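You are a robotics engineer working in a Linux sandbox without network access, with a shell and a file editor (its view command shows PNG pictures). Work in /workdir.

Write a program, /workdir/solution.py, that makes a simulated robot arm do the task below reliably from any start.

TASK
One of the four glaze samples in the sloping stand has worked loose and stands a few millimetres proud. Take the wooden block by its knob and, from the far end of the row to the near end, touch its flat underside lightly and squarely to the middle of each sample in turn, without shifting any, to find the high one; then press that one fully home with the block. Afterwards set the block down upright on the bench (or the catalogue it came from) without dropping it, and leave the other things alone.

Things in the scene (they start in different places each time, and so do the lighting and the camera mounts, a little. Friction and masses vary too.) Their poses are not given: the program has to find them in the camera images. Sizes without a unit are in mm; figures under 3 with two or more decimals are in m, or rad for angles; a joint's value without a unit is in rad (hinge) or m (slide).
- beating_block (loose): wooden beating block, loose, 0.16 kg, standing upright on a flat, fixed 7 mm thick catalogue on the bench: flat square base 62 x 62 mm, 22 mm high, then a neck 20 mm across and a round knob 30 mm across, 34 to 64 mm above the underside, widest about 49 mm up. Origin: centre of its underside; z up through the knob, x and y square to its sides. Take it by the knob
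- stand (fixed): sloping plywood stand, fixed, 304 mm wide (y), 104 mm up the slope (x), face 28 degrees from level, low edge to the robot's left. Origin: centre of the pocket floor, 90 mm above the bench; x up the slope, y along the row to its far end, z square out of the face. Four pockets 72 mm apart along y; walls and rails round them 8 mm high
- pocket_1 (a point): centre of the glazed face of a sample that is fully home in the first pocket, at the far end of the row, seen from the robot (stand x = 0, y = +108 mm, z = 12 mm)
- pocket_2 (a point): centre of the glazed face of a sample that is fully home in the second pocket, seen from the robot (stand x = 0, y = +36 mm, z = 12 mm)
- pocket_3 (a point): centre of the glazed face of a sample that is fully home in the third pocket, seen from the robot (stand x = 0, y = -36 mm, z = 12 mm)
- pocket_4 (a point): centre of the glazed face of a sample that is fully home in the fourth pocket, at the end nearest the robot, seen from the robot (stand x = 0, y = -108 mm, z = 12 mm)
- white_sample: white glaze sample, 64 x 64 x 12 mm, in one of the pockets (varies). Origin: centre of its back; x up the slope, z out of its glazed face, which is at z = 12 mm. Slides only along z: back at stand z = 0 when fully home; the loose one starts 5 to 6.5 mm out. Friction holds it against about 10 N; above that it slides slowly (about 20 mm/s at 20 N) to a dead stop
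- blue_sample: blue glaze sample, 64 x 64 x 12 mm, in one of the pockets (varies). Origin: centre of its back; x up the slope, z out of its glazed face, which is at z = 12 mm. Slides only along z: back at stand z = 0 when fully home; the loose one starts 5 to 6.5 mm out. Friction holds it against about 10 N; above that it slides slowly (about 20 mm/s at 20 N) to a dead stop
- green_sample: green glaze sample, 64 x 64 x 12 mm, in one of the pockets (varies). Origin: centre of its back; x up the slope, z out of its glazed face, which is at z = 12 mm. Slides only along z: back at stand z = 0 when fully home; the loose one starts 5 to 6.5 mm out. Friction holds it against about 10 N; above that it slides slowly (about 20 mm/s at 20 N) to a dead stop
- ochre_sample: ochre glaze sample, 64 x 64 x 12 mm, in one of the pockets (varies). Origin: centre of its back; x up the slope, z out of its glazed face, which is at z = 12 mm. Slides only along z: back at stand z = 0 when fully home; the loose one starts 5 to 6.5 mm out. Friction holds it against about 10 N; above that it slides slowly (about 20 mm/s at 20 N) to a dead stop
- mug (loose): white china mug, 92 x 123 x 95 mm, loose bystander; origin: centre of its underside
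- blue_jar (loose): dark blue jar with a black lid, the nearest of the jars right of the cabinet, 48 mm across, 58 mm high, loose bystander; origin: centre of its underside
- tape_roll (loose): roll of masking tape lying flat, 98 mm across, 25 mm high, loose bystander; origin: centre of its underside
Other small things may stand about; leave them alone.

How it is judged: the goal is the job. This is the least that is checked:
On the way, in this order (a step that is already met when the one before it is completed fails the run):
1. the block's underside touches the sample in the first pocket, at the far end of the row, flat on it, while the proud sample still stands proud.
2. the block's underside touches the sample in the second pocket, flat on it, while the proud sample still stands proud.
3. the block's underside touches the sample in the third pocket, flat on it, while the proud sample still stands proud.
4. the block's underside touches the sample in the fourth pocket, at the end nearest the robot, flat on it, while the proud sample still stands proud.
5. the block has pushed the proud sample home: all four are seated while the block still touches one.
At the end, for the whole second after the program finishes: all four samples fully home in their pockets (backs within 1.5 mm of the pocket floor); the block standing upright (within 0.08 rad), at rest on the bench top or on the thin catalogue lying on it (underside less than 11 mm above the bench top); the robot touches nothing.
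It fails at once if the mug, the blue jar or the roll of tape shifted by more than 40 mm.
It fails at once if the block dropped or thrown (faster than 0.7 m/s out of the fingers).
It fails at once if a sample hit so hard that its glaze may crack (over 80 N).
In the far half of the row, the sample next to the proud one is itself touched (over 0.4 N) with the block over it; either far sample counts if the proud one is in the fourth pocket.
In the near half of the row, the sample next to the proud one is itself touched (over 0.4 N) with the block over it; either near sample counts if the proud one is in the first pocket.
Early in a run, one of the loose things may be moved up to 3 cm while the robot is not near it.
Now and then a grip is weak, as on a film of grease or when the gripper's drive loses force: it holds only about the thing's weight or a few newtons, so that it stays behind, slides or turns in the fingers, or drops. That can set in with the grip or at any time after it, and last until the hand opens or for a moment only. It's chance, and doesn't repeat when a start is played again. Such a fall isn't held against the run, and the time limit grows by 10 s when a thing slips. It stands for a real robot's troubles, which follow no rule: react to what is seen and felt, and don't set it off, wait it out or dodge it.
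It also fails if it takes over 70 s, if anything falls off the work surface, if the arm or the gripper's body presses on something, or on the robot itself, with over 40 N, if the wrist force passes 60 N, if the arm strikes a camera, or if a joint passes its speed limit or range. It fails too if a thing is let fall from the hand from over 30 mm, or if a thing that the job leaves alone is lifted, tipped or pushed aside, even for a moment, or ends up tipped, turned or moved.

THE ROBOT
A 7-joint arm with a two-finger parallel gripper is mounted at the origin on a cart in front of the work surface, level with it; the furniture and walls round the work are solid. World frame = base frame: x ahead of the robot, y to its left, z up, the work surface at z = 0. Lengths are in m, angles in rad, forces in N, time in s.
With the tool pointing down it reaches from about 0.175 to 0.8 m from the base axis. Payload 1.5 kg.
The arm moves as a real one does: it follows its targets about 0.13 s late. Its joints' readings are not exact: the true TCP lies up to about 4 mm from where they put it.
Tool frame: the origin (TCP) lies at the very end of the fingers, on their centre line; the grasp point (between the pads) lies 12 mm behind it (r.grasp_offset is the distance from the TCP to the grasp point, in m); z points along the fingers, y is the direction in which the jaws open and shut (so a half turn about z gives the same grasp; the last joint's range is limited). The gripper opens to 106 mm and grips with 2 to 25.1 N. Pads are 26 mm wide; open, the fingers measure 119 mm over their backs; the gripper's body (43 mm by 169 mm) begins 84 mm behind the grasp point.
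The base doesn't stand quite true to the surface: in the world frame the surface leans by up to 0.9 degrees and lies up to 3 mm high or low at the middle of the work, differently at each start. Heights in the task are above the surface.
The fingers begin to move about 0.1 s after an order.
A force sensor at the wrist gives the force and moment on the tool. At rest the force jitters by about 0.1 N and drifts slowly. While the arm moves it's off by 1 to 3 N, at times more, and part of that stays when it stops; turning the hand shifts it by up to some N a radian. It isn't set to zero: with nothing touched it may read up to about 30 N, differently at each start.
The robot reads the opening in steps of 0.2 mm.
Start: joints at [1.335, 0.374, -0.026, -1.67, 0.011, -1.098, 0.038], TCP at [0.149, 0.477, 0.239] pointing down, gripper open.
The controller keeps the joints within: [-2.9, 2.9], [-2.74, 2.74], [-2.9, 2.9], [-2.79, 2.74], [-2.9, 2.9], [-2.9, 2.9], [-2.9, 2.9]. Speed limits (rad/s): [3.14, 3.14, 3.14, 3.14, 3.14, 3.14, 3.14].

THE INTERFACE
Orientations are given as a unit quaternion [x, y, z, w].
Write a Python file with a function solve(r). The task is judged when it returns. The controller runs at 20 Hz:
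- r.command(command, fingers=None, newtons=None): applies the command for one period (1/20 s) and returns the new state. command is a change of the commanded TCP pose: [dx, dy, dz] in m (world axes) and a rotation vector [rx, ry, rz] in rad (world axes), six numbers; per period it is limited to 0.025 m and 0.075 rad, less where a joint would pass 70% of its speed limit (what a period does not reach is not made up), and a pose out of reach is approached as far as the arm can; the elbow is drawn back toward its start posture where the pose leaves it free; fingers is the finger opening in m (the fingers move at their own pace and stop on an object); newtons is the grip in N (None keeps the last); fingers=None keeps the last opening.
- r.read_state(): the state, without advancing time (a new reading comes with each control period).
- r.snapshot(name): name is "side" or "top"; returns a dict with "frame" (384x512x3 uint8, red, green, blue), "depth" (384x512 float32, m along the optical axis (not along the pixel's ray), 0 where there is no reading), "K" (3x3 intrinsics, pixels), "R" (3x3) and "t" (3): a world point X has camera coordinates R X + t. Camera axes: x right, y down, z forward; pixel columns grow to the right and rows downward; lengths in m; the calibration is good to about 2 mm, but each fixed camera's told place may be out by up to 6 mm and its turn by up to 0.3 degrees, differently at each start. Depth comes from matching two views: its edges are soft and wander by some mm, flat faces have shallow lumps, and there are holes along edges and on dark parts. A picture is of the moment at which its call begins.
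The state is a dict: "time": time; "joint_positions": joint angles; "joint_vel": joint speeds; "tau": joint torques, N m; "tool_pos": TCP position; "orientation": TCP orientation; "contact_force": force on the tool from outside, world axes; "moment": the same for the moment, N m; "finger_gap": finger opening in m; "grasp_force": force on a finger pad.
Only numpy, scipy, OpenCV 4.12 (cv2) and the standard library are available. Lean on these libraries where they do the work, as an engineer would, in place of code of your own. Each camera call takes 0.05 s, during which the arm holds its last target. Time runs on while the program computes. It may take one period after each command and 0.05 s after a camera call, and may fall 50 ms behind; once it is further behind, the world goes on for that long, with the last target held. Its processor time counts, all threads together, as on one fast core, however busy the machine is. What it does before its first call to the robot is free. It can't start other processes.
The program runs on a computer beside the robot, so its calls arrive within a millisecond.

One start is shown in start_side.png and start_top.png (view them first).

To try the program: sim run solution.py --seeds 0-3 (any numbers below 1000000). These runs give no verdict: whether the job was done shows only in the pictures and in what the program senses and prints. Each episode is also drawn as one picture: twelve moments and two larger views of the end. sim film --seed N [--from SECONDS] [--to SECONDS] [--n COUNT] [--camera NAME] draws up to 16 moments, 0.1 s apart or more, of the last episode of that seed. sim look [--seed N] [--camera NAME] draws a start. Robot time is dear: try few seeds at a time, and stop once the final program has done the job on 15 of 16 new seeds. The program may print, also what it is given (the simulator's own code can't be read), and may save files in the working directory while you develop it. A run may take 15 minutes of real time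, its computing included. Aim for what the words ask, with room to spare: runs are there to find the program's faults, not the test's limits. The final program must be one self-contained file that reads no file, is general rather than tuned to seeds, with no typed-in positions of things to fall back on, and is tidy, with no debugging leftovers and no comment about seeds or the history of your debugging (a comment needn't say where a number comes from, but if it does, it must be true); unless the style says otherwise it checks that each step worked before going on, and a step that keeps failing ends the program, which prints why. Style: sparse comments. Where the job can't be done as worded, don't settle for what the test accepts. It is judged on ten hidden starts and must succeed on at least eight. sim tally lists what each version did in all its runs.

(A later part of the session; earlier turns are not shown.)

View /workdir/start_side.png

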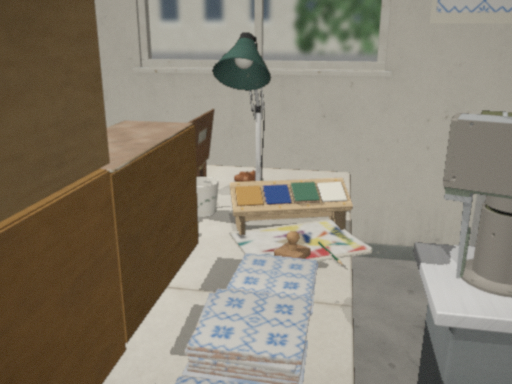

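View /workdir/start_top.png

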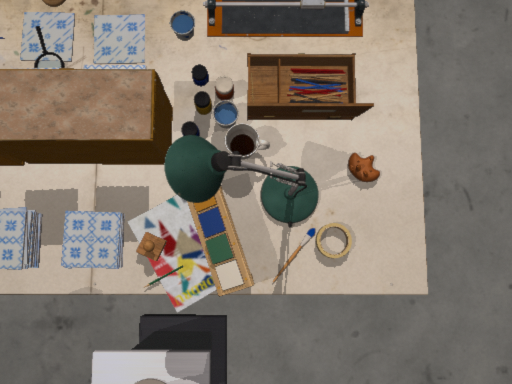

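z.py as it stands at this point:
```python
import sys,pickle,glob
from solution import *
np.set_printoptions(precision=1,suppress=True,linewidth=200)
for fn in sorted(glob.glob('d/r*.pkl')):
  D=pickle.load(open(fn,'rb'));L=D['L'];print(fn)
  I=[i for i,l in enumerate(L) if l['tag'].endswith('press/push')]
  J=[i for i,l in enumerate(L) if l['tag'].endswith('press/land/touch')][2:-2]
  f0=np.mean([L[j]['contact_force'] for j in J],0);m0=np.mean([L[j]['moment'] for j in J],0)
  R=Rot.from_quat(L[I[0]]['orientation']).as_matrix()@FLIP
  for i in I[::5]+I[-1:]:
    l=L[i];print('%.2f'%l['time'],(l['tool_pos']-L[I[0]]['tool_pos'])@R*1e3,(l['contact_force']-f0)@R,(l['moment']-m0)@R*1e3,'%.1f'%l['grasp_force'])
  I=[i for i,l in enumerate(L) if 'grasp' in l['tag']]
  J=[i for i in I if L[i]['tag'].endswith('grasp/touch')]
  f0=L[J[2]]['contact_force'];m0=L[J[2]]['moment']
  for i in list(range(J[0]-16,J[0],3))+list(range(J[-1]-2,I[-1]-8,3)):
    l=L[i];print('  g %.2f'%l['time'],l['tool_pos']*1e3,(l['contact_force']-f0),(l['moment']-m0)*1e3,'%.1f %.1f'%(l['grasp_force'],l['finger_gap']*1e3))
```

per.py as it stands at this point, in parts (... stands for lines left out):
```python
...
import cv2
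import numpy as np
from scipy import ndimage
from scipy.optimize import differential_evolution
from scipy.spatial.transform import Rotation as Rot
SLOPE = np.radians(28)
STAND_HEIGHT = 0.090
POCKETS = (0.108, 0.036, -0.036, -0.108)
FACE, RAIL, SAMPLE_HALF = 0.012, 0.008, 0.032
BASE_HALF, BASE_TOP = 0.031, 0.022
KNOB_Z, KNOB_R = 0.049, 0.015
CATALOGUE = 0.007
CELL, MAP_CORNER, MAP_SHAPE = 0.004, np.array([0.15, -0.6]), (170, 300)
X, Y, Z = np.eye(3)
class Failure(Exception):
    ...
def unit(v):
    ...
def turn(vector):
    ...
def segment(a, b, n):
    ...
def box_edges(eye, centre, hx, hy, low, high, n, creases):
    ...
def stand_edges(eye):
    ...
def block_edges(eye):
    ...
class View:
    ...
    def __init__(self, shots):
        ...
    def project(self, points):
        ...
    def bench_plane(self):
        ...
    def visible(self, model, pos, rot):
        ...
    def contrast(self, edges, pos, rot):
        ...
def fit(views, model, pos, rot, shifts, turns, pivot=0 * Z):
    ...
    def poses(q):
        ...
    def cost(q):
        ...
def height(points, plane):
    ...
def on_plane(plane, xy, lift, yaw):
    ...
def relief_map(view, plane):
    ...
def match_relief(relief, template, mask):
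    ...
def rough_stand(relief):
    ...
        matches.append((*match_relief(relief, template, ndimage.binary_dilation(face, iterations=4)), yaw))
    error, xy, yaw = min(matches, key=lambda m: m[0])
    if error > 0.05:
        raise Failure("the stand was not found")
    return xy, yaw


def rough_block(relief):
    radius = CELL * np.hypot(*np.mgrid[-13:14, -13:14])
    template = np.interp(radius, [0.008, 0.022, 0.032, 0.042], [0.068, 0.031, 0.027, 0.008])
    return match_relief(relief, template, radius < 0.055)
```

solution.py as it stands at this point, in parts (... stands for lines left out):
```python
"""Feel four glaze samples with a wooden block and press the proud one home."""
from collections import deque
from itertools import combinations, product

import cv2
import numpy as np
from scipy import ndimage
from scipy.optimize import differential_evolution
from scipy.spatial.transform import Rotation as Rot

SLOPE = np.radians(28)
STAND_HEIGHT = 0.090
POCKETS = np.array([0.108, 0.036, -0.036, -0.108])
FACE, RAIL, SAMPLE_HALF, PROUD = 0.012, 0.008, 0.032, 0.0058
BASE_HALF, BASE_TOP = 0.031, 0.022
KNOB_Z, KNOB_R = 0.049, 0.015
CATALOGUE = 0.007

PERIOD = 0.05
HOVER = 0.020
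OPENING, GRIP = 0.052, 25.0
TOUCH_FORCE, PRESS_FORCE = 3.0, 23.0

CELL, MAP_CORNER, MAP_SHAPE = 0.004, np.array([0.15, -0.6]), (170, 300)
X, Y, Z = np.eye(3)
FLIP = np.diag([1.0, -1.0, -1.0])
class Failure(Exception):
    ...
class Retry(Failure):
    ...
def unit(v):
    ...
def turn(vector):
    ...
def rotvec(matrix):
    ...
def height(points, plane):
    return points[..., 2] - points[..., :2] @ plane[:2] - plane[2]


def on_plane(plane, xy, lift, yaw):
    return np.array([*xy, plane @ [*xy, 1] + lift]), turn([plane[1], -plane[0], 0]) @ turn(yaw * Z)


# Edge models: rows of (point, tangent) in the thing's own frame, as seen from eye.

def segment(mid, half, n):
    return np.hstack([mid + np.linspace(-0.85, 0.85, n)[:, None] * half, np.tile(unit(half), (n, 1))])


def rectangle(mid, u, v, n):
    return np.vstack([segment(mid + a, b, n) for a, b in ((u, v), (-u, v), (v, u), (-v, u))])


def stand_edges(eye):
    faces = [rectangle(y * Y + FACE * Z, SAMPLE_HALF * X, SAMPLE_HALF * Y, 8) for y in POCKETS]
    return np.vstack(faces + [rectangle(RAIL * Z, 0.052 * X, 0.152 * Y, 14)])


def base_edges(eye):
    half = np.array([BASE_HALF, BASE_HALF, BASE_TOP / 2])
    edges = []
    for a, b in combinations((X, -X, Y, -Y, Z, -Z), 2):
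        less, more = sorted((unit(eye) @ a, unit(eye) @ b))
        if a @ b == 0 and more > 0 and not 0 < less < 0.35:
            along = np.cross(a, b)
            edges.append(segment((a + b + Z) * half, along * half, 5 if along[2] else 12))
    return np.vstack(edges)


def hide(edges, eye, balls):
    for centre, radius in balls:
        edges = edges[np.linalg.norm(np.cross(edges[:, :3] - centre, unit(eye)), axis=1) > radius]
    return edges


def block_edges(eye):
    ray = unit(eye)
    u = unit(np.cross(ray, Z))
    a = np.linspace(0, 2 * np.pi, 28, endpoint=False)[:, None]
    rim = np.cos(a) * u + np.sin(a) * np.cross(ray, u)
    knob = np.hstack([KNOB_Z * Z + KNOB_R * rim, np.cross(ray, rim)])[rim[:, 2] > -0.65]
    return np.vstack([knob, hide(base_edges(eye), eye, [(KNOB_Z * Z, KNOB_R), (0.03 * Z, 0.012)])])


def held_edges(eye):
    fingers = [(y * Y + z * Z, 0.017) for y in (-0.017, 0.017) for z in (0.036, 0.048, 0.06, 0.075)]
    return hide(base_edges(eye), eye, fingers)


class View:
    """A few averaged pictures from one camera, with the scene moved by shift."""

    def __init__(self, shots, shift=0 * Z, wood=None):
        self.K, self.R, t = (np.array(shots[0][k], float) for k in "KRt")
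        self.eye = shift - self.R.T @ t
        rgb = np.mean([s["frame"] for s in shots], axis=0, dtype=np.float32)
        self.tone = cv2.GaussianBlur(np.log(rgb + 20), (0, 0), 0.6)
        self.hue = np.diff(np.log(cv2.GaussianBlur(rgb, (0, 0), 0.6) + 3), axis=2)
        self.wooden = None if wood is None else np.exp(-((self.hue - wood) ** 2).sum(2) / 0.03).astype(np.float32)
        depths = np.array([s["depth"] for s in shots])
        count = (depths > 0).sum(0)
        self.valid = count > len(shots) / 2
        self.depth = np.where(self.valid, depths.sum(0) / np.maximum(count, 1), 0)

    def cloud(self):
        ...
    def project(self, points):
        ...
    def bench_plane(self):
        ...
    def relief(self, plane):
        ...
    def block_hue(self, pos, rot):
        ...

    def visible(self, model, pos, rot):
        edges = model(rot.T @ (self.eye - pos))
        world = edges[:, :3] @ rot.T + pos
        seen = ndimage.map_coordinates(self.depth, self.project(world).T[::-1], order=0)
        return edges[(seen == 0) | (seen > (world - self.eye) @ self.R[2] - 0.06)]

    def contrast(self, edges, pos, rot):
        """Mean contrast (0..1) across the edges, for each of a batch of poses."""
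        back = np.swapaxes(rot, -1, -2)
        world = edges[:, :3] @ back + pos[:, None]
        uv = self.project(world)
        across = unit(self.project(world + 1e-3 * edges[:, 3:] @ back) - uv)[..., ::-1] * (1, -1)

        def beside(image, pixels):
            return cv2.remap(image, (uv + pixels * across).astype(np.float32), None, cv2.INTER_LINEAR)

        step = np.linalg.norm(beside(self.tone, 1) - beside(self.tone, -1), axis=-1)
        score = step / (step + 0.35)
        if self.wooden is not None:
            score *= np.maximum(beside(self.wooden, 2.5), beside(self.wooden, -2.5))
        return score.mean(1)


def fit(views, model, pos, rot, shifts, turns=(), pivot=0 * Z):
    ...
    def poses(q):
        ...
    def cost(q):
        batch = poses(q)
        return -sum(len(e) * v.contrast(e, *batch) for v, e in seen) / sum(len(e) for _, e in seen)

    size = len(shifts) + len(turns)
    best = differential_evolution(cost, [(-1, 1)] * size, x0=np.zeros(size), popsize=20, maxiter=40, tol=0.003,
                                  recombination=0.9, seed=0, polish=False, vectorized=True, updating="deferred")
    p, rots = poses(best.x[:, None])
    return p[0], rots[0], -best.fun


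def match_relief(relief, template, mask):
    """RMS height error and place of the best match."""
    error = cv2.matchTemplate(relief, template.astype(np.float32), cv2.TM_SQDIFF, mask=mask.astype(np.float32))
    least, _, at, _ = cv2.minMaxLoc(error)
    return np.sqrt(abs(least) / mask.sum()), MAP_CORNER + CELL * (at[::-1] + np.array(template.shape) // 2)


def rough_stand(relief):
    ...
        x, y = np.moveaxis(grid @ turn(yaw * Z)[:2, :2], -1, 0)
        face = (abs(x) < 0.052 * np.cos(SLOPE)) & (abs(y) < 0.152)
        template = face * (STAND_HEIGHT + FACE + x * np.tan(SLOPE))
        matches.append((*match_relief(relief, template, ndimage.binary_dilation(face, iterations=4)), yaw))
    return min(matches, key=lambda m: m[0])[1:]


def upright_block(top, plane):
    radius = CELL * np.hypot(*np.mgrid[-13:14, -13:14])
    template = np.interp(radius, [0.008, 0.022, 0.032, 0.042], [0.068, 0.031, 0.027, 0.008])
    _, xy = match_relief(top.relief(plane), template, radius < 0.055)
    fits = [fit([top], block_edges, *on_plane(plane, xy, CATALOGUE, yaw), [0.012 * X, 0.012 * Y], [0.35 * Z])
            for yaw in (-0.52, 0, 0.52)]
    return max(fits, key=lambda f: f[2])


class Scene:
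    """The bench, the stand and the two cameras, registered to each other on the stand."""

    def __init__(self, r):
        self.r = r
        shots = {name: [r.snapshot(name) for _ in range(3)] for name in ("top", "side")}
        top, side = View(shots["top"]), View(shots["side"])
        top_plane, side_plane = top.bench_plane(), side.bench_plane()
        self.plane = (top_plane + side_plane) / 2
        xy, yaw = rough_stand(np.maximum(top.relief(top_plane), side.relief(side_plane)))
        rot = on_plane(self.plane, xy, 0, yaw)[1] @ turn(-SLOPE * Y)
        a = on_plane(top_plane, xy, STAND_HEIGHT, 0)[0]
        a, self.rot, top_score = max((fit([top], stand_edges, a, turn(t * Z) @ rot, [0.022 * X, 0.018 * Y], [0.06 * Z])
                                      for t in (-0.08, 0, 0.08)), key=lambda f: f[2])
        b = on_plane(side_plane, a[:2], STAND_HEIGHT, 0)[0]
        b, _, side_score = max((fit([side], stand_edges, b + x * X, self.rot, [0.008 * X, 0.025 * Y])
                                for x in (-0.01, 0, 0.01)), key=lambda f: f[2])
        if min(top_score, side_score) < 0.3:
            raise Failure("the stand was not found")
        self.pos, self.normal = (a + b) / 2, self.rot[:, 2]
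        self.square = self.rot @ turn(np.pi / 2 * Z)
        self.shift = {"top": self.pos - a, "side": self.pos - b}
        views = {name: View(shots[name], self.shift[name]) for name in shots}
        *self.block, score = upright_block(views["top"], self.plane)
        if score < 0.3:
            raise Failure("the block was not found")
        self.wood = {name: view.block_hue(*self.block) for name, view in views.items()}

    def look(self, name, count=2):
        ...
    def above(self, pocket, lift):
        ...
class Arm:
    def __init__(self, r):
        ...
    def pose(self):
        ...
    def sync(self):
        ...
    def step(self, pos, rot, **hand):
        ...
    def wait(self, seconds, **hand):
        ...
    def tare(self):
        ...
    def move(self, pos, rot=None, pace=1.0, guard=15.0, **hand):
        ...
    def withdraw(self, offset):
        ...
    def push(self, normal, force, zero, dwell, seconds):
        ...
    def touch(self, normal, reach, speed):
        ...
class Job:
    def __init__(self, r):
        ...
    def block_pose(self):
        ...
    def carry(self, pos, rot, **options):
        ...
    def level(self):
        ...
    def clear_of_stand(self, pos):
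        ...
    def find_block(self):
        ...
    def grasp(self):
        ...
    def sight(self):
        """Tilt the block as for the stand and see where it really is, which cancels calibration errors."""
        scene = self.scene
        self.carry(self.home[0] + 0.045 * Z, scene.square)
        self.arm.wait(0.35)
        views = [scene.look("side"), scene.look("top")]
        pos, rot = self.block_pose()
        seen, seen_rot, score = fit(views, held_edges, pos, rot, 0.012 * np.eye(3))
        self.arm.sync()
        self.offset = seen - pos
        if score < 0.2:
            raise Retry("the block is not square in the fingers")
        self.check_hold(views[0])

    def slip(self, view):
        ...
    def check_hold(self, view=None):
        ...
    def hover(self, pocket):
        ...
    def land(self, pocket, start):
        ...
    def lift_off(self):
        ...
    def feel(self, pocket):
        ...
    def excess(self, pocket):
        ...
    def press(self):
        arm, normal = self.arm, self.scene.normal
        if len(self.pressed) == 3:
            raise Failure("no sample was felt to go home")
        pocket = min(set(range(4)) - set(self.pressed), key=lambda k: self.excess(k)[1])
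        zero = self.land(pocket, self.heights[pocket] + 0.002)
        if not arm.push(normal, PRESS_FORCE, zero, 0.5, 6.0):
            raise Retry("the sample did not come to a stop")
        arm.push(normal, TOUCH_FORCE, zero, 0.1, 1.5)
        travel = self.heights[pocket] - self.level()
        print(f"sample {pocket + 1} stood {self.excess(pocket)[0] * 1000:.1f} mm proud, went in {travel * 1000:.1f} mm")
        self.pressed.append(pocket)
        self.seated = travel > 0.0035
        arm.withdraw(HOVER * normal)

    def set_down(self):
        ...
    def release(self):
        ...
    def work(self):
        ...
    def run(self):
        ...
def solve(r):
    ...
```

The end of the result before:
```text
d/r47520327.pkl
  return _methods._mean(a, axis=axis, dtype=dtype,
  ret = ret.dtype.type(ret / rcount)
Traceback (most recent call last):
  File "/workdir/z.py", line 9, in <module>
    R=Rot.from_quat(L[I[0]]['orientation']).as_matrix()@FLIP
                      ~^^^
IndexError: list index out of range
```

```bash
cd /workdir; python3 -c "
import pickle,collections;print(collections.Counter(l['tag'] for l in pickle.load(open('d/r47520327.pkl','rb'))['L']))"; sed -i "s#endswith('press/push')#endswith('press/push/_step')#; s#endswith('press/land/touch')\]#endswith('land/touch/_step') and I[0]-35<i<I[0]]#; s#'grasp/touch'#'grasp/touch/_step'#" z.py; python3 z.py
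```

```text
Counter({'_touch/touch/_step': 259, 'carry/move/_step': 195, 'touch/push/_step': 92, 'withdraw/move/_step': 63, 'find_block/move/_step': 62, 'press/push/_step': 54, 'grasp/move/_step': 37, 'touch/wait/_step': 28, 'grasp/wait/_step': 20, 'release/wait/_step': 16, 'find_block/wait/_step': 12, 'lift_off/wait/_step': 12, 'withdraw/wait/_step': 9, 'sight/wait/_step': 7, 'hover/wait/_step': 4, 'set_down/wait/_step': 4})
d/r47520327.pkl
35.19 [0. 0. 0.] [nan nan nan] [nan nan nan] 25.7
35.44 [ 0.   0.  -0.4] [nan nan nan] [nan nan nan] 27.8
35.69 [ 0.   0.  -1.5] [nan nan nan] [nan nan nan] 27.8
35.94 [ 0.   0.  -2.6] [nan nan nan] [nan nan nan] 27.8
36.19 [ 0.1 -0.  -3.7] [nan nan nan] [nan nan nan] 27.8
36.44 [ 0.1  0.  -4.9] [nan nan nan] [nan nan nan] 27.8
36.69 [ 0.1  0.  -6.1] [nan nan nan] [nan nan nan] 27.8
36.94 [ 0.1  0.  -6.6] [nan nan nan] [nan nan nan] 31.2
37.19 [ 0.1  0.  -6.7] [nan nan nan] [nan nan nan] 32.8
37.44 [ 0.1  0.  -6.7] [nan nan nan] [nan nan nan] 32.4
37.69 [ 0.1  0.  -6.6] [nan nan nan] [nan nan nan] 26.8
37.84 [ 0.2  0.  -6.5] [nan nan nan] [nan nan nan] 25.7
numpy/_core/fromnumeric.py:3860: RuntimeWarning: Mean of empty slice.
  return _methods._mean(a, axis=axis, dtype=dtype,
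numpy/_core/_methods.py:144: RuntimeWarning: invalid value encountered in scalar divide
  ret = ret.dtype.type(ret / rcount)
Traceback (most recent call last):
  File "/workdir/z.py", line 14, in <module>
    f0=L[J[2]]['contact_force'];m0=L[J[2]]['moment']
         ~^^^
IndexError: list index out of range
```

```bash
cd /workdir; sed -i "s#'land/touch/_step'#'_touch/touch/_step'#; /if 'grasp' in/,\$d" z.py; cat >> z.py <<'E'
  I=[i for i,l in enumerate(L) if l['tag'].startswith('grasp/wait')]
  f0=L[I[1]]['contact_force'];m0=L[I[1]]['moment']
  for i in I[1::2]+[I[-1]+4,I[-1]+8]:
    l=L[i];print('  g %.2f'%l['time'],l['tool_pos']*1e3,(l['contact_force']-f0),(l['moment']-m0)*1e3,'%.1f %.1f'%(l['grasp_force'],l['finger_gap']*1e3))
E
python3 z.py
```

```text
d/r47520327.pkl
35.19 [0. 0. 0.] [-0.5  0.6  3. ] [146.7  16.3  24.6] 25.7
35.44 [ 0.   0.  -0.4] [-1.6  0.2 11.2] [172.3 221.2  -3.5] 27.8
35.69 [ 0.   0.  -1.5] [-1.5  0.8 11.4] [268.3 176.6   0.9] 27.8
35.94 [ 0.   0.  -2.6] [-1.3  1.4 11.8] [406.8 117.5   7.6] 27.8
36.19 [ 0.1 -0.  -3.7] [-1.5  1.5 11.6] [413.9 108.4   4.9] 27.8
36.44 [ 0.1  0.  -4.9] [-1.7  1.4 11.3] [417.3 111.8   6.4] 27.8
36.69 [ 0.1  0.  -6.1] [-1.2  0.9 11.3] [420.1 111.9   5.2] 27.8
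36.94 [ 0.1  0.  -6.6] [-2.1  2.5 21.7] [647.4 233.   -4.8] 31.2
37.19 [ 0.1  0.  -6.7] [-2.7  2.1 26.1] [553.9 388.6  -9.9] 32.8
37.44 [ 0.1  0.  -6.7] [-2.5  2.6 24.6] [615.1 374.9   7.7] 32.4
37.69 [ 0.1  0.  -6.6] [-1.   0.3  6.8] [206.7 120.9   8.6] 26.8
37.84 [ 0.2  0.  -6.5] [-0.5 -0.1  2.6] [41.9 79.  13. ] 25.7
  g 6.17 [508.1   7.   34.6] [0. 0. 0.] [0. 0. 0.] 0.0 51.9
  g 6.27 [508.6   7.   34.4] [-0.2  0.4  0.5] [ -3.1 -13.7   6.7] 0.0 51.9
  g 6.37 [508.3   7.1  33.9] [-0.4  0.3 -0.1] [-56.8   3.2  12.2] 0.3 38.2
  g 6.47 [508.2   6.8  33.9] [-0.3  0.2  1.6] [-79.1  41.3   4.7] 3.8 28.3
  g 6.57 [508.2   6.8  33.9] [-0.1  0.3  1.3] [-48.4  56.4   7.6] 3.8 28.3
  g 6.67 [508.2   6.9  33.9] [-0.2 -0.   1.3] [-63.4  37.   13.9] 3.8 28.3
  g 10.67 [508.3   7.1  28.2] [-0.1  0.7  4.6] [ -2.6 104.7  -3.7] 1.8 33.3
  g 10.77 [508.6   6.7  28.2] [ 0.4 -0.3  4.7] [-244.3   59.6   -8.2] 25.3 27.1
  g 10.87 [508.6   6.7  28.2] [0.2 0.  4.1] [-169.2   49.5   15.7] 25.3 27.1
  g 10.97 [508.6   6.8  28.2] [0.5 0.  4.9] [-177.9   40.    13.2] 25.4 27.1
  g 11.17 [506.1   7.8  29.8] [-0.   0.  -1.6] [ 4.7 30.8 -0.2] 25.0 27.1
  g 11.37 [507.6   7.5  47.9] [ 1.   0.8 -0. ] [ 11.5 -16.7   9.5] 25.1 27.1
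d/r47548454.pkl
32.08 [0. 0. 0.] [ 0.  -0.3  1.6] [-14.9  29.7  10.7] 25.5
32.33 [-0.1 -0.  -0.3] [-0.5  1.  10.9] [337.3 -92.6 -13.1] 28.3
32.58 [-0.1 -0.  -1.6] [-0.5  0.9 11.2] [319.2 -72.6 -14.2] 28.5
32.83 [-0.1 -0.  -2.7] [-0.7  0.7 11.5] [327.7 -62.7 -10.3] 28.5
33.08 [-0.1 -0.  -3.9] [-0.5  1.  11.6] [332.6 -61.1 -12.7] 28.5
33.33 [-0. -0. -5.] [-0.1  0.9 11.3] [328.5 -82.7 -11. ] 28.5
33.58 [-0.  -0.  -6.1] [-0.1  1.3 11.2] [326.6 -86.2 -13. ] 28.5
33.83 [-0.  -0.  -6.3] [-0.2  2.2 24.4] [622.2 -50.  -13.4] 32.2
34.08 [-0.   0.  -6.3] [-0.7  2.3 25. ] [598.9  45.9 -18.6] 32.3
34.33 [-0.   0.  -6.3] [-0.9  1.8 20. ] [471.4  31.8  -9.2] 31.1
34.58 [ 0.1  0.  -6.1] [-0.5 -0.2  3.7] [61.5  7.1  2.6] 26.2
34.62 [ 0.1 -0.  -6.1] [-0.4  0.1  2.8] [34.6  6.1  7.8] 25.8
  g 4.61 [465.8   4.7  39.6] [0. 0. 0.] [0. 0. 0.] 0.0 51.9
  g 4.71 [466.3   4.6  39.4] [ 0.  -0.3  0.4] [  0.4 -12.9  -8. ] 0.0 51.9
  g 4.81 [466.3   4.3  39. ] [ 0.6 -1.5 -0.4] [-98.5 -91.1  20.5] 0.2 38.2
  g 4.91 [466.2   4.3  39. ] [ 0.5 -0.8  1.1] [-116.7   -3.8   -1.4] 3.7 28.3
  g 5.01 [466.2   4.3  39. ] [ 0.3 -0.7  0.7] [-99.7 -18.4   4. ] 3.7 28.3
  g 5.11 [466.2   4.3  39. ] [ 0.2 -0.9  0.6] [-109.8  -32.3    2.3] 3.8 28.3
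  g 8.91 [465.9   4.5  33. ] [-0.6 -0.1  3. ] [ 71.8 215.8   5. ] 1.4 33.3
  g 9.01 [466.9   4.5  33.1] [ 0.2 -0.2  3.4] [211.4  60.5   1. ] 25.2 27.1
  g 9.11 [466.8   4.5  33.1] [-0.2 -0.6  2.5] [105.8  55.   -2.5] 25.1 26.9
  g 9.21 [466.8   4.5  33.1] [ 0.  -0.8  1.9] [51.1  0.7 -6.2] 25.1 26.9
  g 9.41 [464.1   4.9  35.3] [-0.7 -0.2 -1.6] [ 7.4 19.8 -6. ] 25.0 26.9
  g 9.61 [465.4   4.4  53.2] [ 1.7 -0.9 -0.2] [-11.9 -30.2   1.8] 25.0 26.9
d/r47590962.pkl
34.17 [0. 0. 0.] [nan nan nan] [nan nan nan] 25.5
34.42 [ 0.  -0.  -0.4] [nan nan nan] [nan nan nan] 27.4
34.67 [ 0.  -0.  -1.6] [nan nan nan] [nan nan nan] 27.4
34.92 [ 0.   0.  -2.8] [nan nan nan] [nan nan nan] 27.4
35.17 [ 0. -0. -4.] [nan nan nan] [nan nan nan] 27.4
35.42 [ 0.   0.  -5.2] [nan nan nan] [nan nan nan] 27.4
35.67 [ 0.  -0.  -6.3] [nan nan nan] [nan nan nan] 28.7
35.92 [ 0.1  0.  -6.4] [nan nan nan] [nan nan nan] 32.2
36.17 [ 0.   0.  -6.4] [nan nan nan] [nan nan nan] 32.3
36.42 [ 0.   0.  -6.3] [nan nan nan] [nan nan nan] 28.5
36.62 [ 0.1  0.3 -6.2] [nan nan nan] [nan nan nan] 25.4
  g 4.57 [461.7  38.8  38.1] [0. 0. 0.] [0. 0. 0.] 0.0 51.9
  g 4.67 [462.1  38.7  37.8] [ 0.1 -0.2  0.5] [-10.1 -11.6  15.4] 0.0 51.9
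  g 4.77 [461.8  38.5  37.3] [ 0.2 -1.1  0.8] [-207.3   22.4   25. ] 0.5 38.2
  g 4.87 [461.8  38.5  37.2] [ 0.1 -0.7  0.7] [-51.1  39.2   4.3] 3.8 28.5
  g 4.97 [461.8  38.6  37.3] [ 0.2 -0.6  0.1] [-18.9   9.8   0.1] 3.9 28.5
  g 5.07 [461.8  38.6  37.3] [-0.2 -0.7 -0.6] [-31.7  -2.2  14.7] 3.9 28.5
  g 9.17 [462.   38.7  30.3] [-1.1 -0.4  2.6] [ -9.5 194.3  -0.5] 1.3 33.4
  g 9.27 [462.6  38.5  30.4] [-0.3 -0.8  1.9] [-26.5  46.2  -0.7] 25.1 27.1
  g 9.37 [462.6  38.5  30.4] [-0.4 -0.6  1.5] [-55.2  47.8  12.3] 25.1 27.1
  g 9.47 [462.6  38.5  30.4] [-0.2 -0.9  1.7] [-95.4  -0.7   8.3] 25.1 27.1
  g 9.67 [460.1  39.3  32.6] [-0.1  0.3 -2.4] [28.2 23.   0.4] 25.0 27.1
  g 9.87 [461.2  38.6  50.5] [-0.2 -0.1 -2.1] [ 17.2 -16.1  -0.7] 25.0 27.1
numpy/_core/fromnumeric.py:3860: RuntimeWarning: Mean of empty slice.
  return _methods._mean(a, axis=axis, dtype=dtype,
numpy/_core/_methods.py:144: RuntimeWarning: invalid value encountered in scalar divide
  ret = ret.dtype.type(ret / rcount)
```

```bash
cd /workdir; cat > tr.py <<'E'
import sys,pickle,glob
from solution import *
rows=[]
for fn in sys.argv[1:]:
  L=pickle.load(open(fn,'rb'))['L'];im=np.full((330,1900,3),255,'u1')
  I=[i for i,l in enumerate(L) if 'touch' in l['tag']];x=0
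  for g in range(-2,11,2): cv2.line(im,(0,260-g*25),(1900,260-g*25),(200,200,200) if g else (0,0,0))
  for seg in np.split(I,np.nonzero(np.diff(I)>1)[0]+1):
    n=-Rot.from_quat(L[seg[0]]['orientation']).as_matrix()[:,2];f=np.array([L[i]['contact_force']@n for i in seg]);f-=np.median(f[3:12])
    xs=x+5*np.arange(len(seg));e=L[seg[-1]]['tool_pos']@n
    for y,c in((f,(0,0,255)),([(L[i]['tool_pos']@n-e)*1e3 for i in seg],(255,0,0)),([(L[i]['cp']@n-e)*1e3 for i in seg],(0,160,0)),([-2+.5*('push' in L[i]['tag']) for i in seg],(0,0,0))):
        cv2.polylines(im,[np.c_[xs,260-np.array(y)*25].astype('i4')],False,c,1,cv2.LINE_AA)
    x=xs[-1]+15
  rows.append(im)
cv2.imwrite('b.png',np.vstack(rows))
E
python3 tr.py d/r*.pkl
```

View /workdir/b.png

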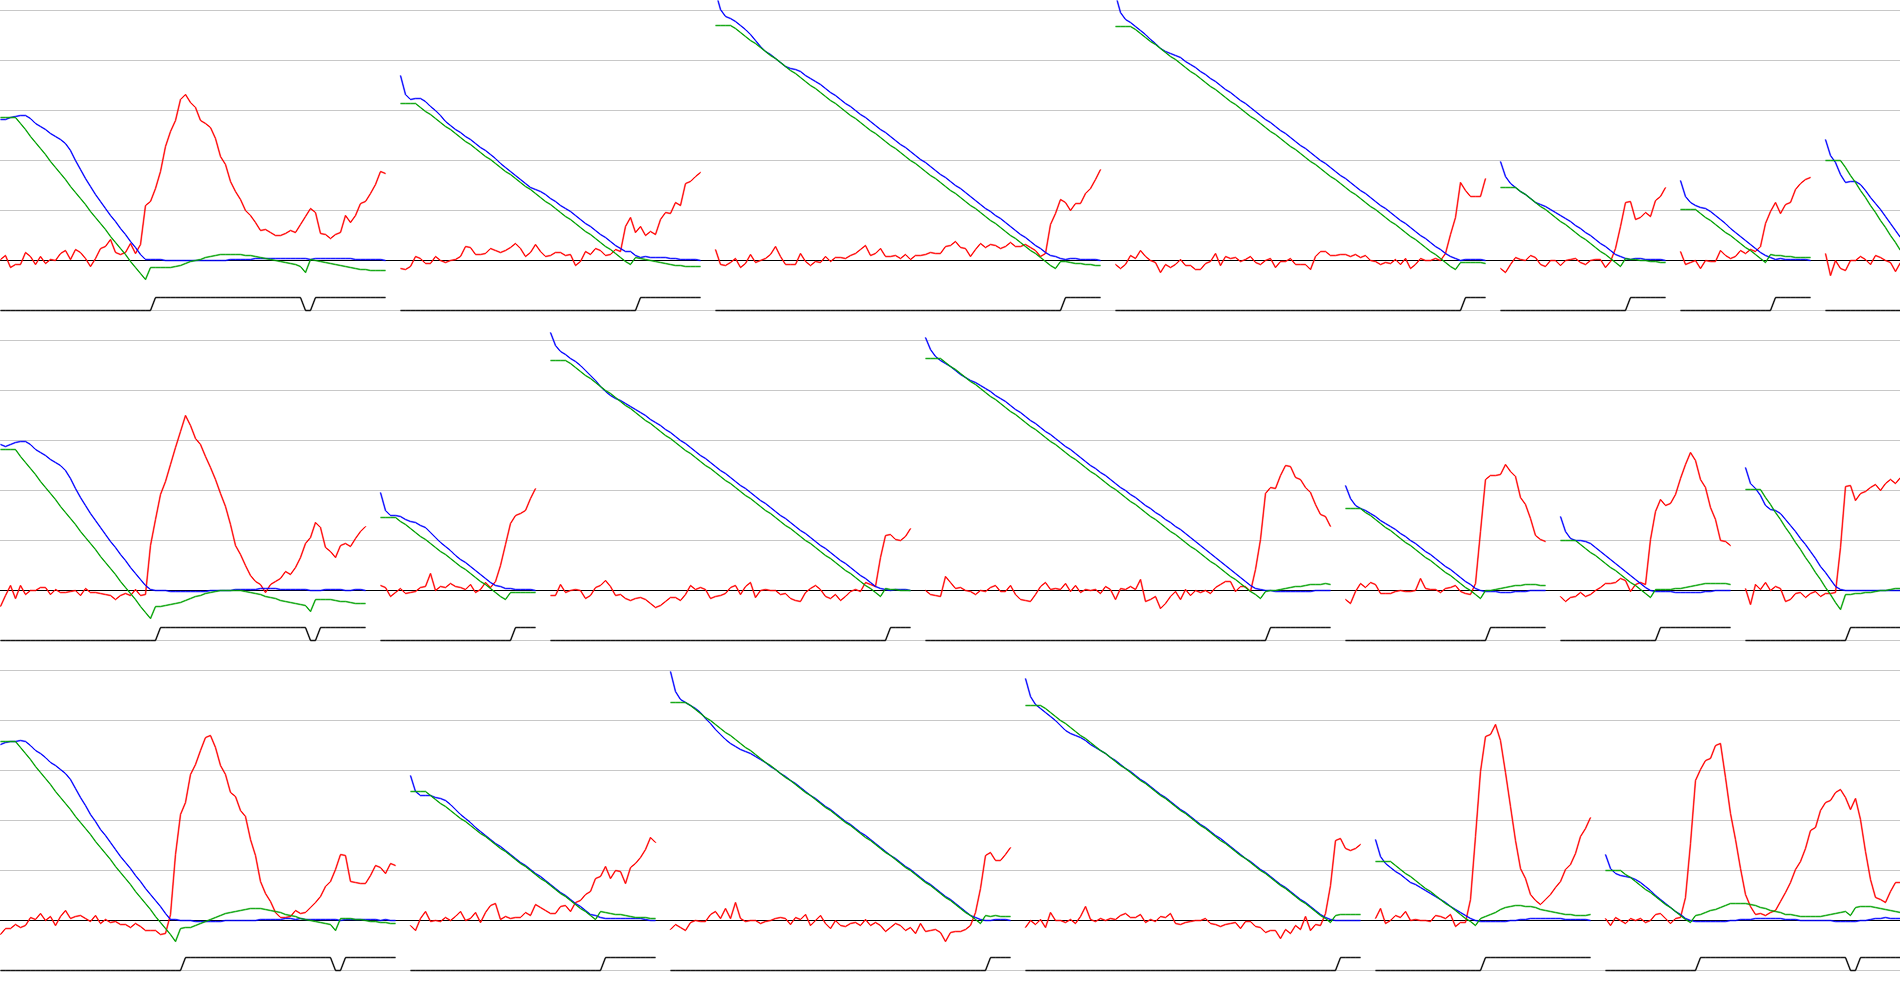

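```bash
cd /workdir; python3 - <<'E'
s=open('solution.py').read()
def rep(a,b):
    global s
    assert s.count(a)==1,a
    s=s.replace(a,b)
def between(a,b,new):
    global s
    i=s.index(a);j=s.index(b,i);s=s[:i]+new+s[j:]
between('def base_edges','def hide','''def base_outline(eye):
    half = np.array([BASE_HALF, BASE_HALF, BASE_TOP / 2])
    edges = []
    for front, back in permutations((X, -X, Y, -Y, Z, -Z), 2):
        if front @ back == 0 and eye @ front > 0 >= eye @ back:
            along = np.cross(front, back)
            edges.append(segment((front + back + Z) * half, along * half, 4 if along[2] else 14))
    return np.vstack(edges)


''')
between('def block_edges','class View','''def block_outline(eye):
    ray = unit(eye)
    u = unit(np.cross(ray, Z))
    a = np.linspace(0, 2 * np.pi, 28, endpoint=False)[:, None]
    rim = np.cos(a) * u + np.sin(a) * np.cross(ray, u)
    knob = np.hstack([KNOB_Z * Z + KNOB_R * rim, np.cross(ray, rim)])[rim[:, 2] > -0.65]
    return np.vstack([hide(knob, eye, [(BASE_TOP / 2 * Z, 0.034)]),
                      hide(base_outline(eye), eye, [(KNOB_Z * Z, KNOB_R), (0.03 * Z, 0.012)])])


def held_outline(eye):
    fingers = [(y * Y + z * Z, 0.019) for y in (-0.017, 0.017) for z in (0.04, 0.052, 0.064, 0.08)]
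    body = [(y * Y + 0.145 * Z, 0.032) for y in (-0.065, -0.04, 0.04, 0.065)]
    return hide(base_outline(eye), eye, fingers + body)


''')
s=s.replace('block_edges','block_outline').replace('held_edges','held_outline').replace('combinations, product','permutations, product')
rep("as seen from eye.\n","as seen from eye.\n# Outlines run anticlockwise.\n")
rep('''        self.wooden = None if wood is None else np.exp(-((self.hue - wood) ** 2).sum(2) / 0.03).astype(np.float32)
''','''        if wood is not None:
            self.wooden = cv2.GaussianBlur(np.exp(-((self.hue - wood) ** 2).sum(2) / (0.2 * wood @ wood)), (0, 0), 0.9)
''')
rep("cv2.GaussianBlur(rgb, (0, 0), 0.6) + 3","cv2.GaussianBlur(rgb, (0, 0), 0.5) + 3")
between('    def contrast','def match_relief','''    def steps(self, image, pixels, edges, pos, rot):
        """Change of the image across the edges, for each of a batch of poses."""
        back = np.swapaxes(rot, -1, -2)
        world = edges[:, :3] @ back + pos[:, None]
        uv = self.project(world)
        inward = unit(self.project(world + 1e-3 * edges[:, 3:] @ back) - uv)[..., ::-1] * (pixels, -pixels)
        a, b = (cv2.remap(image, at.astype(np.float32), None, cv2.INTER_LINEAR) for at in (uv + inward, uv - inward))
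        return a - b

    def score(self, model, edges, pos, rot):
        if model is not stand_edges:
            return self.steps(self.wooden, 1.6, edges, pos, rot)
        contrast = np.linalg.norm(self.steps(self.tone, 1.0, edges, pos, rot), axis=-1)
        return contrast / (contrast + 0.35)


'''+s[s.index('def fit('):s.index('def match_relief')].replace("-sum(len(e) * v.contrast(e, *batch) for v, e in seen) / sum(len(e) for _, e in seen)","-np.hstack([v.score(model, e, *batch) for v, e in seen]).mean(1)"))
between('def upright_block','class Scene','''def rough_block(relief):
    radius = CELL * np.hypot(*np.mgrid[-13:14, -13:14])
    template = np.interp(radius, [0.008, 0.022, 0.032, 0.042], [0.068, 0.031, 0.027, 0.008])
    return match_relief(relief, template, radius < 0.055)


def upright_block(top, plane):
    _, xy = rough_block(top.relief(plane))
    return fit([top], block_outline, *on_plane(plane, xy, CATALOGUE, 0), [0.012 * X, 0.012 * Y], [0.85 * Z])


''')
rep('''        self.pos, self.normal = (a + b) / 2, self.rot[:, 2]
''','''        self.pos = a + (b - a) * (0.5, 0.25, 0.5)  # the side camera judges y poorly
        self.normal = self.rot[:, 2]
''')
rep('''        *self.block, score = upright_block(views["top"], self.plane)
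        if score < 0.3:
            raise Failure("the block was not found")
''','''        error, xy = rough_block(views["top"].relief(self.plane))
        if error > 0.013:
            raise Failure("the block was not found")
        self.block = on_plane(self.plane, xy, CATALOGUE, 0)
''')
between('    def tare','    def move','')
between('    def push','class Job','''    def push(self, normal, force, zero, seconds, rate=1e-5):
        """Servo to a force against a surface; true once it has been held there briefly."""
        held, last = 0, 0.0
        for _ in range(round(seconds / PERIOD)):
            error = force - (self.forces[-1] - zero) @ normal
            held = held + 1 if -4 < error < 1.2 + 0.1 * force else 0
            if held > 8:
                return True
            self.step(self.pos - normal * np.clip(rate * error + 2.5e-5 * (error - last), -4e-4, 3e-4), self.rot)
            last = error
        return False

    def touch(self, normal, reach, speed):
        """Creep onto a surface and rest lightly on it; returns the force reading free of contact."""
        self.wait(0.2)
        free = deque(list(self.forces)[-2:], maxlen=16)
        end = self.pos @ normal - reach
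        while self.pos @ normal > end:
            self.step(self.pos - normal * speed * PERIOD, self.rot)
            zero = np.median(free, axis=0)
            if (self.forces[-1] - zero) @ normal < 1.2:
                free.append(self.forces[-1])
                continue
            self.step(self.pos + normal * speed * 0.1, self.rot)  # cancel the arm's lag
            if self.push(normal, TOUCH_FORCE, zero, 1.2):
                return zero
        raise Retry("no surface was felt where one was expected")


''')
rep("arm.push(normal, PRESS_FORCE, zero, 0.5, 6.0)","arm.push(normal, PRESS_FORCE, zero, 6.0, rate=2e-5)")
rep("arm.push(normal, TOUCH_FORCE, zero, 0.1, 1.5)","arm.push(normal, TOUCH_FORCE, zero, 0.3)")
open('solution.py','w').write(s)
E
cat > z.py <<'E'
import sys,pickle,glob
from solution import *
np.set_printoptions(precision=1,suppress=True,linewidth=200)
for fn in sorted(glob.glob('d/r*.pkl')):
  F=pickle.load(open(fn,'rb'))['F'];print(fn);last=None
  for t,who,va,m,p,R,(p2,R2,s) in F[9:]:
    if va[0] is last: continue
    last=va[0];V=[View(sh,*a) for sh,a in va]
    pr=lambda o,p,R:'%.2f %s %s'%(o[2],(o[0]-p)@R*1e3,np.degrees(rotvec(R.T@o[1])))
    if who=='upright_block':
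        p,R,_=max([f[6] for f in F if f[2][0] is last],key=lambda o:o[2]);print(who,pr(fit(V,block_outline,p,R,[.012*X,.012*Y],[.85*Z]),p,R))
    if who=='grasp':print(who,pr(fit(V,block_outline,p,R,[.03*X,.03*Y]),p,R))
    if who=='sight':
        o=fit(V,held_outline,p,R,.012*np.eye(3),[.2*R[:,2]]);print(who,pr(o,p,R),' 6dof',pr(fit(V,held_outline,*o[:2],.004*np.eye(3),.15*np.eye(3)),p,R));d=o[0]-p2;tw=R.T@o[1]
    if who=='slip':
        p=p+d;R=R@tw;x,y,z=R.T
        print(who,pr(fit(V,held_outline,p,R,[.002*x,.002*z]),p,R),'|',pr(fit(V,held_outline,p-.012*z,R,[.005*x,.02*z]),p,R),'|',pr(fit(V,held_outline,p-.012*z,R,[.005*x,.02*z],[.4*x,.3*y],KNOB_Z*Z),p,R))
E
python3 z.py
```

```text
d/r47520327.pkl
upright_block 0.36 [-1.7 -0.6 -0. ] [-0.  -0.   1.5]
upright_block 0.66 [-0.3  1.8 -0. ] [ 0.   0.  -1.5]
grasp 0.56 [-0.4  1.7 -0. ] [0. 0. 0.]
sight 0.64 [3.3 5.5 7.8] [ 0.   0.  -5.1]  6dof 0.64 [3.5 8.9 7.8] [ 9.5  3.9 -6.1]
slip 0.50 [-2.  -0.  -0.5] [0. 0. 0.] | 0.54 [-3.9 -0.  -1.2] [0. 0. 0.] | 0.59 [-4.4 10.4  3.1] [12.3  1.5 -0. ]
slip 0.51 [-2.  -0.  -0.7] [0. 0. 0.] | 0.54 [-3.5 -0.  -0.8] [0. 0. 0.] | 0.59 [-3.9 16.   5.1] [19.   0.6 -0. ]
slip 0.46 [ 0.  0. -2.] [0. 0. 0.] | 0.48 [-0.4  0.  -3.5] [0. 0. 0.] | 0.49 [-2.2 -1.8 -4.6] [-2.1  6.8  0. ]
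slip 0.64 [-1.  0. -2.] [0. 0. 0.] | 0.64 [-1.1  0.  -2.7] [0. 0. 0.] | 0.68 [-1.6  5.5  0.4] [ 6.5  7.7 -0. ]
slip 0.64 [-0.5 -0.  -2. ] [0. 0. 0.] | 0.64 [-0.7 -0.  -3.4] [0. 0. 0.] | 0.67 [-0.9  4.  -1.1] [4.7 5.9 0. ]
slip 0.52 [-0.4  0.   1.9] [0. 0. 0.] | 0.52 [-0.6 -0.   2.1] [0. 0. 0.] | 0.58 [ -0.6 -10.7   3.1] [-12.6   6.5  -0. ]
upright_block 0.65 [-0.7  0.2 -0. ] [ 0.   0.  -1.7]
d/r47548454.pkl
upright_block 0.67 [0. 0. 0.] [0. 0. 0.]
grasp 0.54 [-4.1 -1.9  0. ] [0. 0. 0.]
sight 0.55 [-1.5  6.1 11.4] [ 0.   0.  -1.4]  6dof 0.56 [-0.6  3.3 11.6] [-7.2 -4.2 -1.9]
slip 0.47 [-2. -0. -2.] [0. 0. 0.] | 0.52 [-4.5 -0.  -6.2] [0. 0. 0.] | 0.55 [-5.2  5.2 -1.8] [ 6.1 11.5  0. ]
slip 0.44 [-2. -0. -2.] [0. 0. 0.] | 0.50 [-3.8  0.  -5.9] [0. 0. 0.] | 0.56 [ -9.5 -19.  -18.1] [-22.9   8.5   0. ]
slip 0.52 [-1.2 -0.  -2. ] [0. 0. 0.] | 0.53 [-1.9 -0.  -4.4] [0. 0. 0.] | 0.58 [ -9.1 -18.7 -15.8] [-22.8  16.2  -0. ]
slip 0.57 [-0.2  0.  -2. ] [0. 0. 0.] | 0.58 [-0.9  0.  -3.3] [0. 0. 0.] | 0.59 [ -9.2 -18.6 -14.8] [-22.5  12.5  -0. ]
slip 0.57 [ 1.2  0.  -2. ] [0. 0. 0.] | 0.61 [-0.6 -0.  -5.4] [0. 0. 0.] | 0.61 [ 1.   2.7 -4.3] [ 3.2 -2.6 -0. ]
slip 0.45 [-2.   0.   1.9] [0. 0. 0.] | 0.48 [-5.   0.   1.4] [0. 0. 0.] | 0.52 [ 1.1  8.8 -0.5] [10.4 -7.2 -0. ]
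upright_block 0.64 [ 0.1 -0.5  0. ] [-0.  -0.  -0.2]
d/r47590962.pkl
upright_block 0.65 [ 0.5  0.8 -0. ] [-0.  -0.  -0.1]
grasp 0.59 [-0.3 -3.2  0. ] [0. 0. 0.]
sight 0.62 [ 1.   1.9 11.8] [-0.  -0.  -3.9]  6dof 0.64 [ 1.8 -1.6 11.1] [-8.8 -4.9 -3.5]
slip 0.56 [-1.6 -0.  -2. ] [0. 0. 0.] | 0.59 [-2.1 -0.  -4.6] [0. 0. 0.] | 0.63 [-3.   6.9 -1. ] [ 8.2  9.3 -0. ]
slip 0.57 [-1.4 -0.  -2. ] [0. 0. 0.] | 0.60 [-1.9  0.  -5. ] [0. 0. 0.] | 0.65 [-2.6  6.1 -1.5] [ 7.1  8.9 -0. ]
slip 0.61 [-0.9 -0.  -2. ] [0. 0. 0.] | 0.63 [-1.3 -0.  -4.4] [0. 0. 0.] | 0.66 [-1.5  5.9 -1.6] [ 7.   6.4 -0. ]
slip 0.47 [ 0.8  0.  -2. ] [0. 0. 0.] | 0.57 [-0.9  0.  -8.2] [0. 0. 0.] | 0.58 [ 1.4  7.9 -4.4] [ 9.3 -2.7 -0. ]
slip 0.50 [ 2.  0. -2.] [0. 0. 0.] | 0.62 [ 0.4  0.  -8. ] [0. 0. 0.] | 0.62 [ 1.5  5.7 -5.2] [ 6.7  1.2 -0. ]
slip 0.59 [-1.5  0.  -1. ] [0. 0. 0.] | 0.59 [-1.5 -0.  -1. ] [0. 0. 0.] | 0.70 [-1.5  8.9 -2. ] [10.4  1.2  0. ]
upright_block 0.65 [ 0.5  0.9 -0. ] [-0.  -0.  -0.1]
```

```bash
cd /workdir; cat > z2.py <<'E'
import sys,pickle,glob
from solution import *
rows=[]
for fn in sorted(glob.glob('d/r*.pkl')):
  F=pickle.load(open(fn,'rb'))['F'];ims=[]
  sg=[f for f in F if f[1]=='sight'][0];off=sg[6][0]-sg[4]
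  S=[f for f in F if f[1]=='slip'][::2]
  for f,o in(([f for f in F if f[1]=='grasp'][0],0),(S[2],off),(S[4],off),(S[-1],off)):
        t,who,va,m,p,R,_=f;p=p-o;sh,a=va[0]
        v=View(sh,*a);c=np.round(v.project(p+.02*R[:,2])).astype(int)-25;k=9
        im=cv2.resize(sh[0]['frame'][c[1]:c[1]+50,c[0]:c[0]+50,::-1],None,fx=k,fy=k,interpolation=cv2.INTER_CUBIC)
        for z,col in((0,(0,255,0)),(.022,(255,0,255))):
          for u in v.project(rectangle(z*Z,.031*X,.031*Y,10)[:,:3]@R.T+p): cv2.circle(im,tuple(int(x) for x in (u-c+.5)*k),1,col,-1)
        ims+=[im]
  rows.append(np.hstack(ims))
cv2.imwrite('a.png',np.vstack(rows))
E
python3 z2.py
```

View /workdir/a.png

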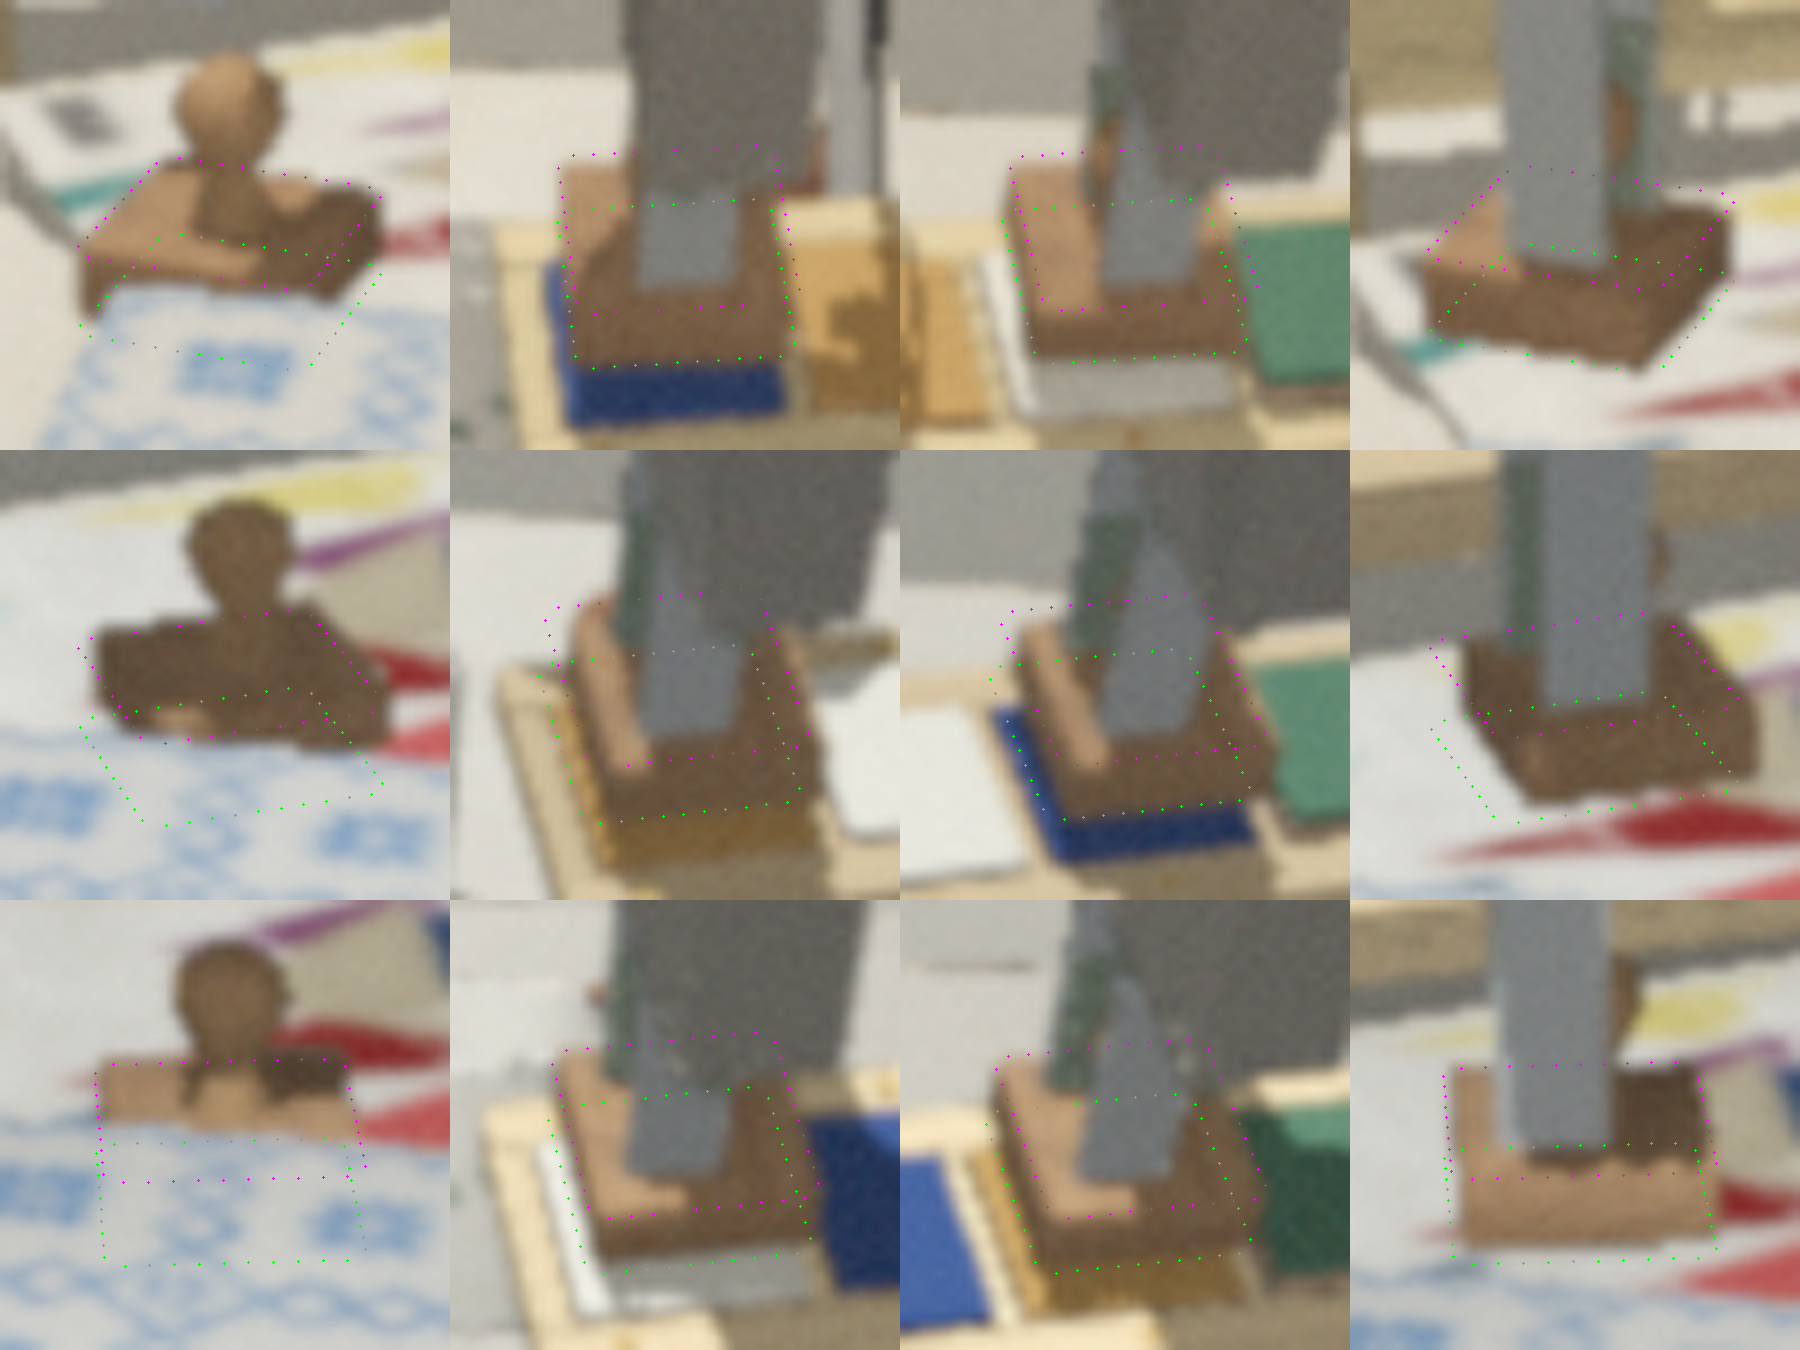

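```bash
cd /workdir; python3 - <<'E'
s=open('solution.py').read()
s=s.replace('''            edges.append(segment((front + back + Z) * half, along * half, 4 if along[2] else 14))
''','''            mid = half * Z + (front + back) * (half - EDGE_R) + (EDGE_R - BLUR) * unit(np.cross(along, eye))
            edges.append(segment(mid, along * half, 4 if along[2] else 14))
''').replace("CATALOGUE = 0.007\n","CATALOGUE = 0.007\nEDGE_R, BLUR = 0.003, 0.001  # the base looks this much rounded and shrunk in the pictures\n")
open('solution.py','w').write(s)
E
cat > z3.py <<'E'
import sys,pickle,glob,solution as S
from solution import *
np.set_printoptions(precision=3,suppress=True,linewidth=200)
C={'toprest':[],'topheld':[],'sideheld':[]};J=[]
for fn in sorted(glob.glob('d/r*.pkl')):
  F=pickle.load(open(fn,'rb'))['F']
  f=max(F[-3:],key=lambda f:f[6][2]);C['toprest'].append((View(f[2][0][0],*f[2][0][1]),block_outline,f[6]))
  f=[f for f in F if f[1]=='sight'][0];V=[View(sh,*a) for sh,a in f[2]];J.append((V,f))
  C['topheld'].append((V[1],held_outline,f[6]))
  for f in [f for f in F if f[1]=='slip'][::4]:C['sideheld'].append((View(f[2][0][0],*f[2][0][1]),held_outline,f[6]))
for r in(0,.003,.006):
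 for b in(0,.0007,.0014,.0021):
  S.EDGE_R,S.BLUR=r,b
  print(r,b,np.array([np.mean([fit([v],m,o[0],o[1],.008*v.R[:2],[.15*o[1][:,2]])[2] for v,m,o in c]) for c in C.values()]),[np.round((fit(V,held_outline,f[4],f[5],.012*np.eye(3),[.2*f[5][:,2]])[0]-f[4])@f[5]*1e3,1) for V,f in J])
E
python3 z3.py
```

```text
0 0 [0.646 0.657 0.592] [array([3.3, 5.5, 7.8]), array([-1.5,  6.1, 11.4]), array([ 1. ,  1.9, 11.8])]
0 0.0007 [0.701 0.692 0.629] [array([3.4, 5.6, 6.7]), array([-1.5,  6.3, 10.7]), array([ 1.2,  1.8, 10.3])]
0 0.0014 [0.742 0.722 0.66 ] [array([3.4, 5. , 5.7]), array([-1.6,  6.3,  9.9]), array([1.3, 2.1, 9.1])]
0 0.0021 [0.766 0.74  0.681] [array([3.5, 5.4, 5. ]), array([-1.5,  6.3,  9. ]), array([1.4, 2. , 8.1])]
0.003 0 [0.694 0.703 0.642] [array([3.4, 5.3, 5.6]), array([-1.6,  6.4,  9.9]), array([1. , 2. , 9.5])]
0.003 0.0007 [0.743 0.739 0.674] [array([3.2, 5.3, 4.8]), array([-1.8,  6.2,  9.1]), array([1.2, 1.8, 8.5])]
0.003 0.0014 [0.775 0.76  0.695] [array([3.4, 5.2, 4.4]), array([-1.4,  6.3,  8. ]), array([1.3, 1.9, 7.4])]
0.003 0.0021 [0.788 0.767 0.702] [array([3.4, 5.1, 3.6]), array([-1.4,  6.2,  7.4]), array([1.2, 2. , 6.8])]
0.006 0 [0.733 0.744 0.681] [array([3.4, 5.1, 4.2]), array([-1.5,  6.4,  8.3]), array([1.2, 2.1, 7.7])]
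0.006 0.0007 [0.774 0.766 0.7  ] [array([3.4, 5. , 4.4]), array([-1.4,  6.6,  7.9]), array([1.3, 2.3, 7.1])]
0.006 0.0014 [0.794 0.773 0.704] [array([3.6, 5.3, 3.3]), array([-1.4,  6.2,  7. ]), array([1.4, 2.1, 6.4])]
0.006 0.0021 [0.794 0.765 0.693] [array([3.4, 5.3, 2.3]), array([-1.5,  6.3,  5.9]), array([1.3, 2.3, 5.3])]
```

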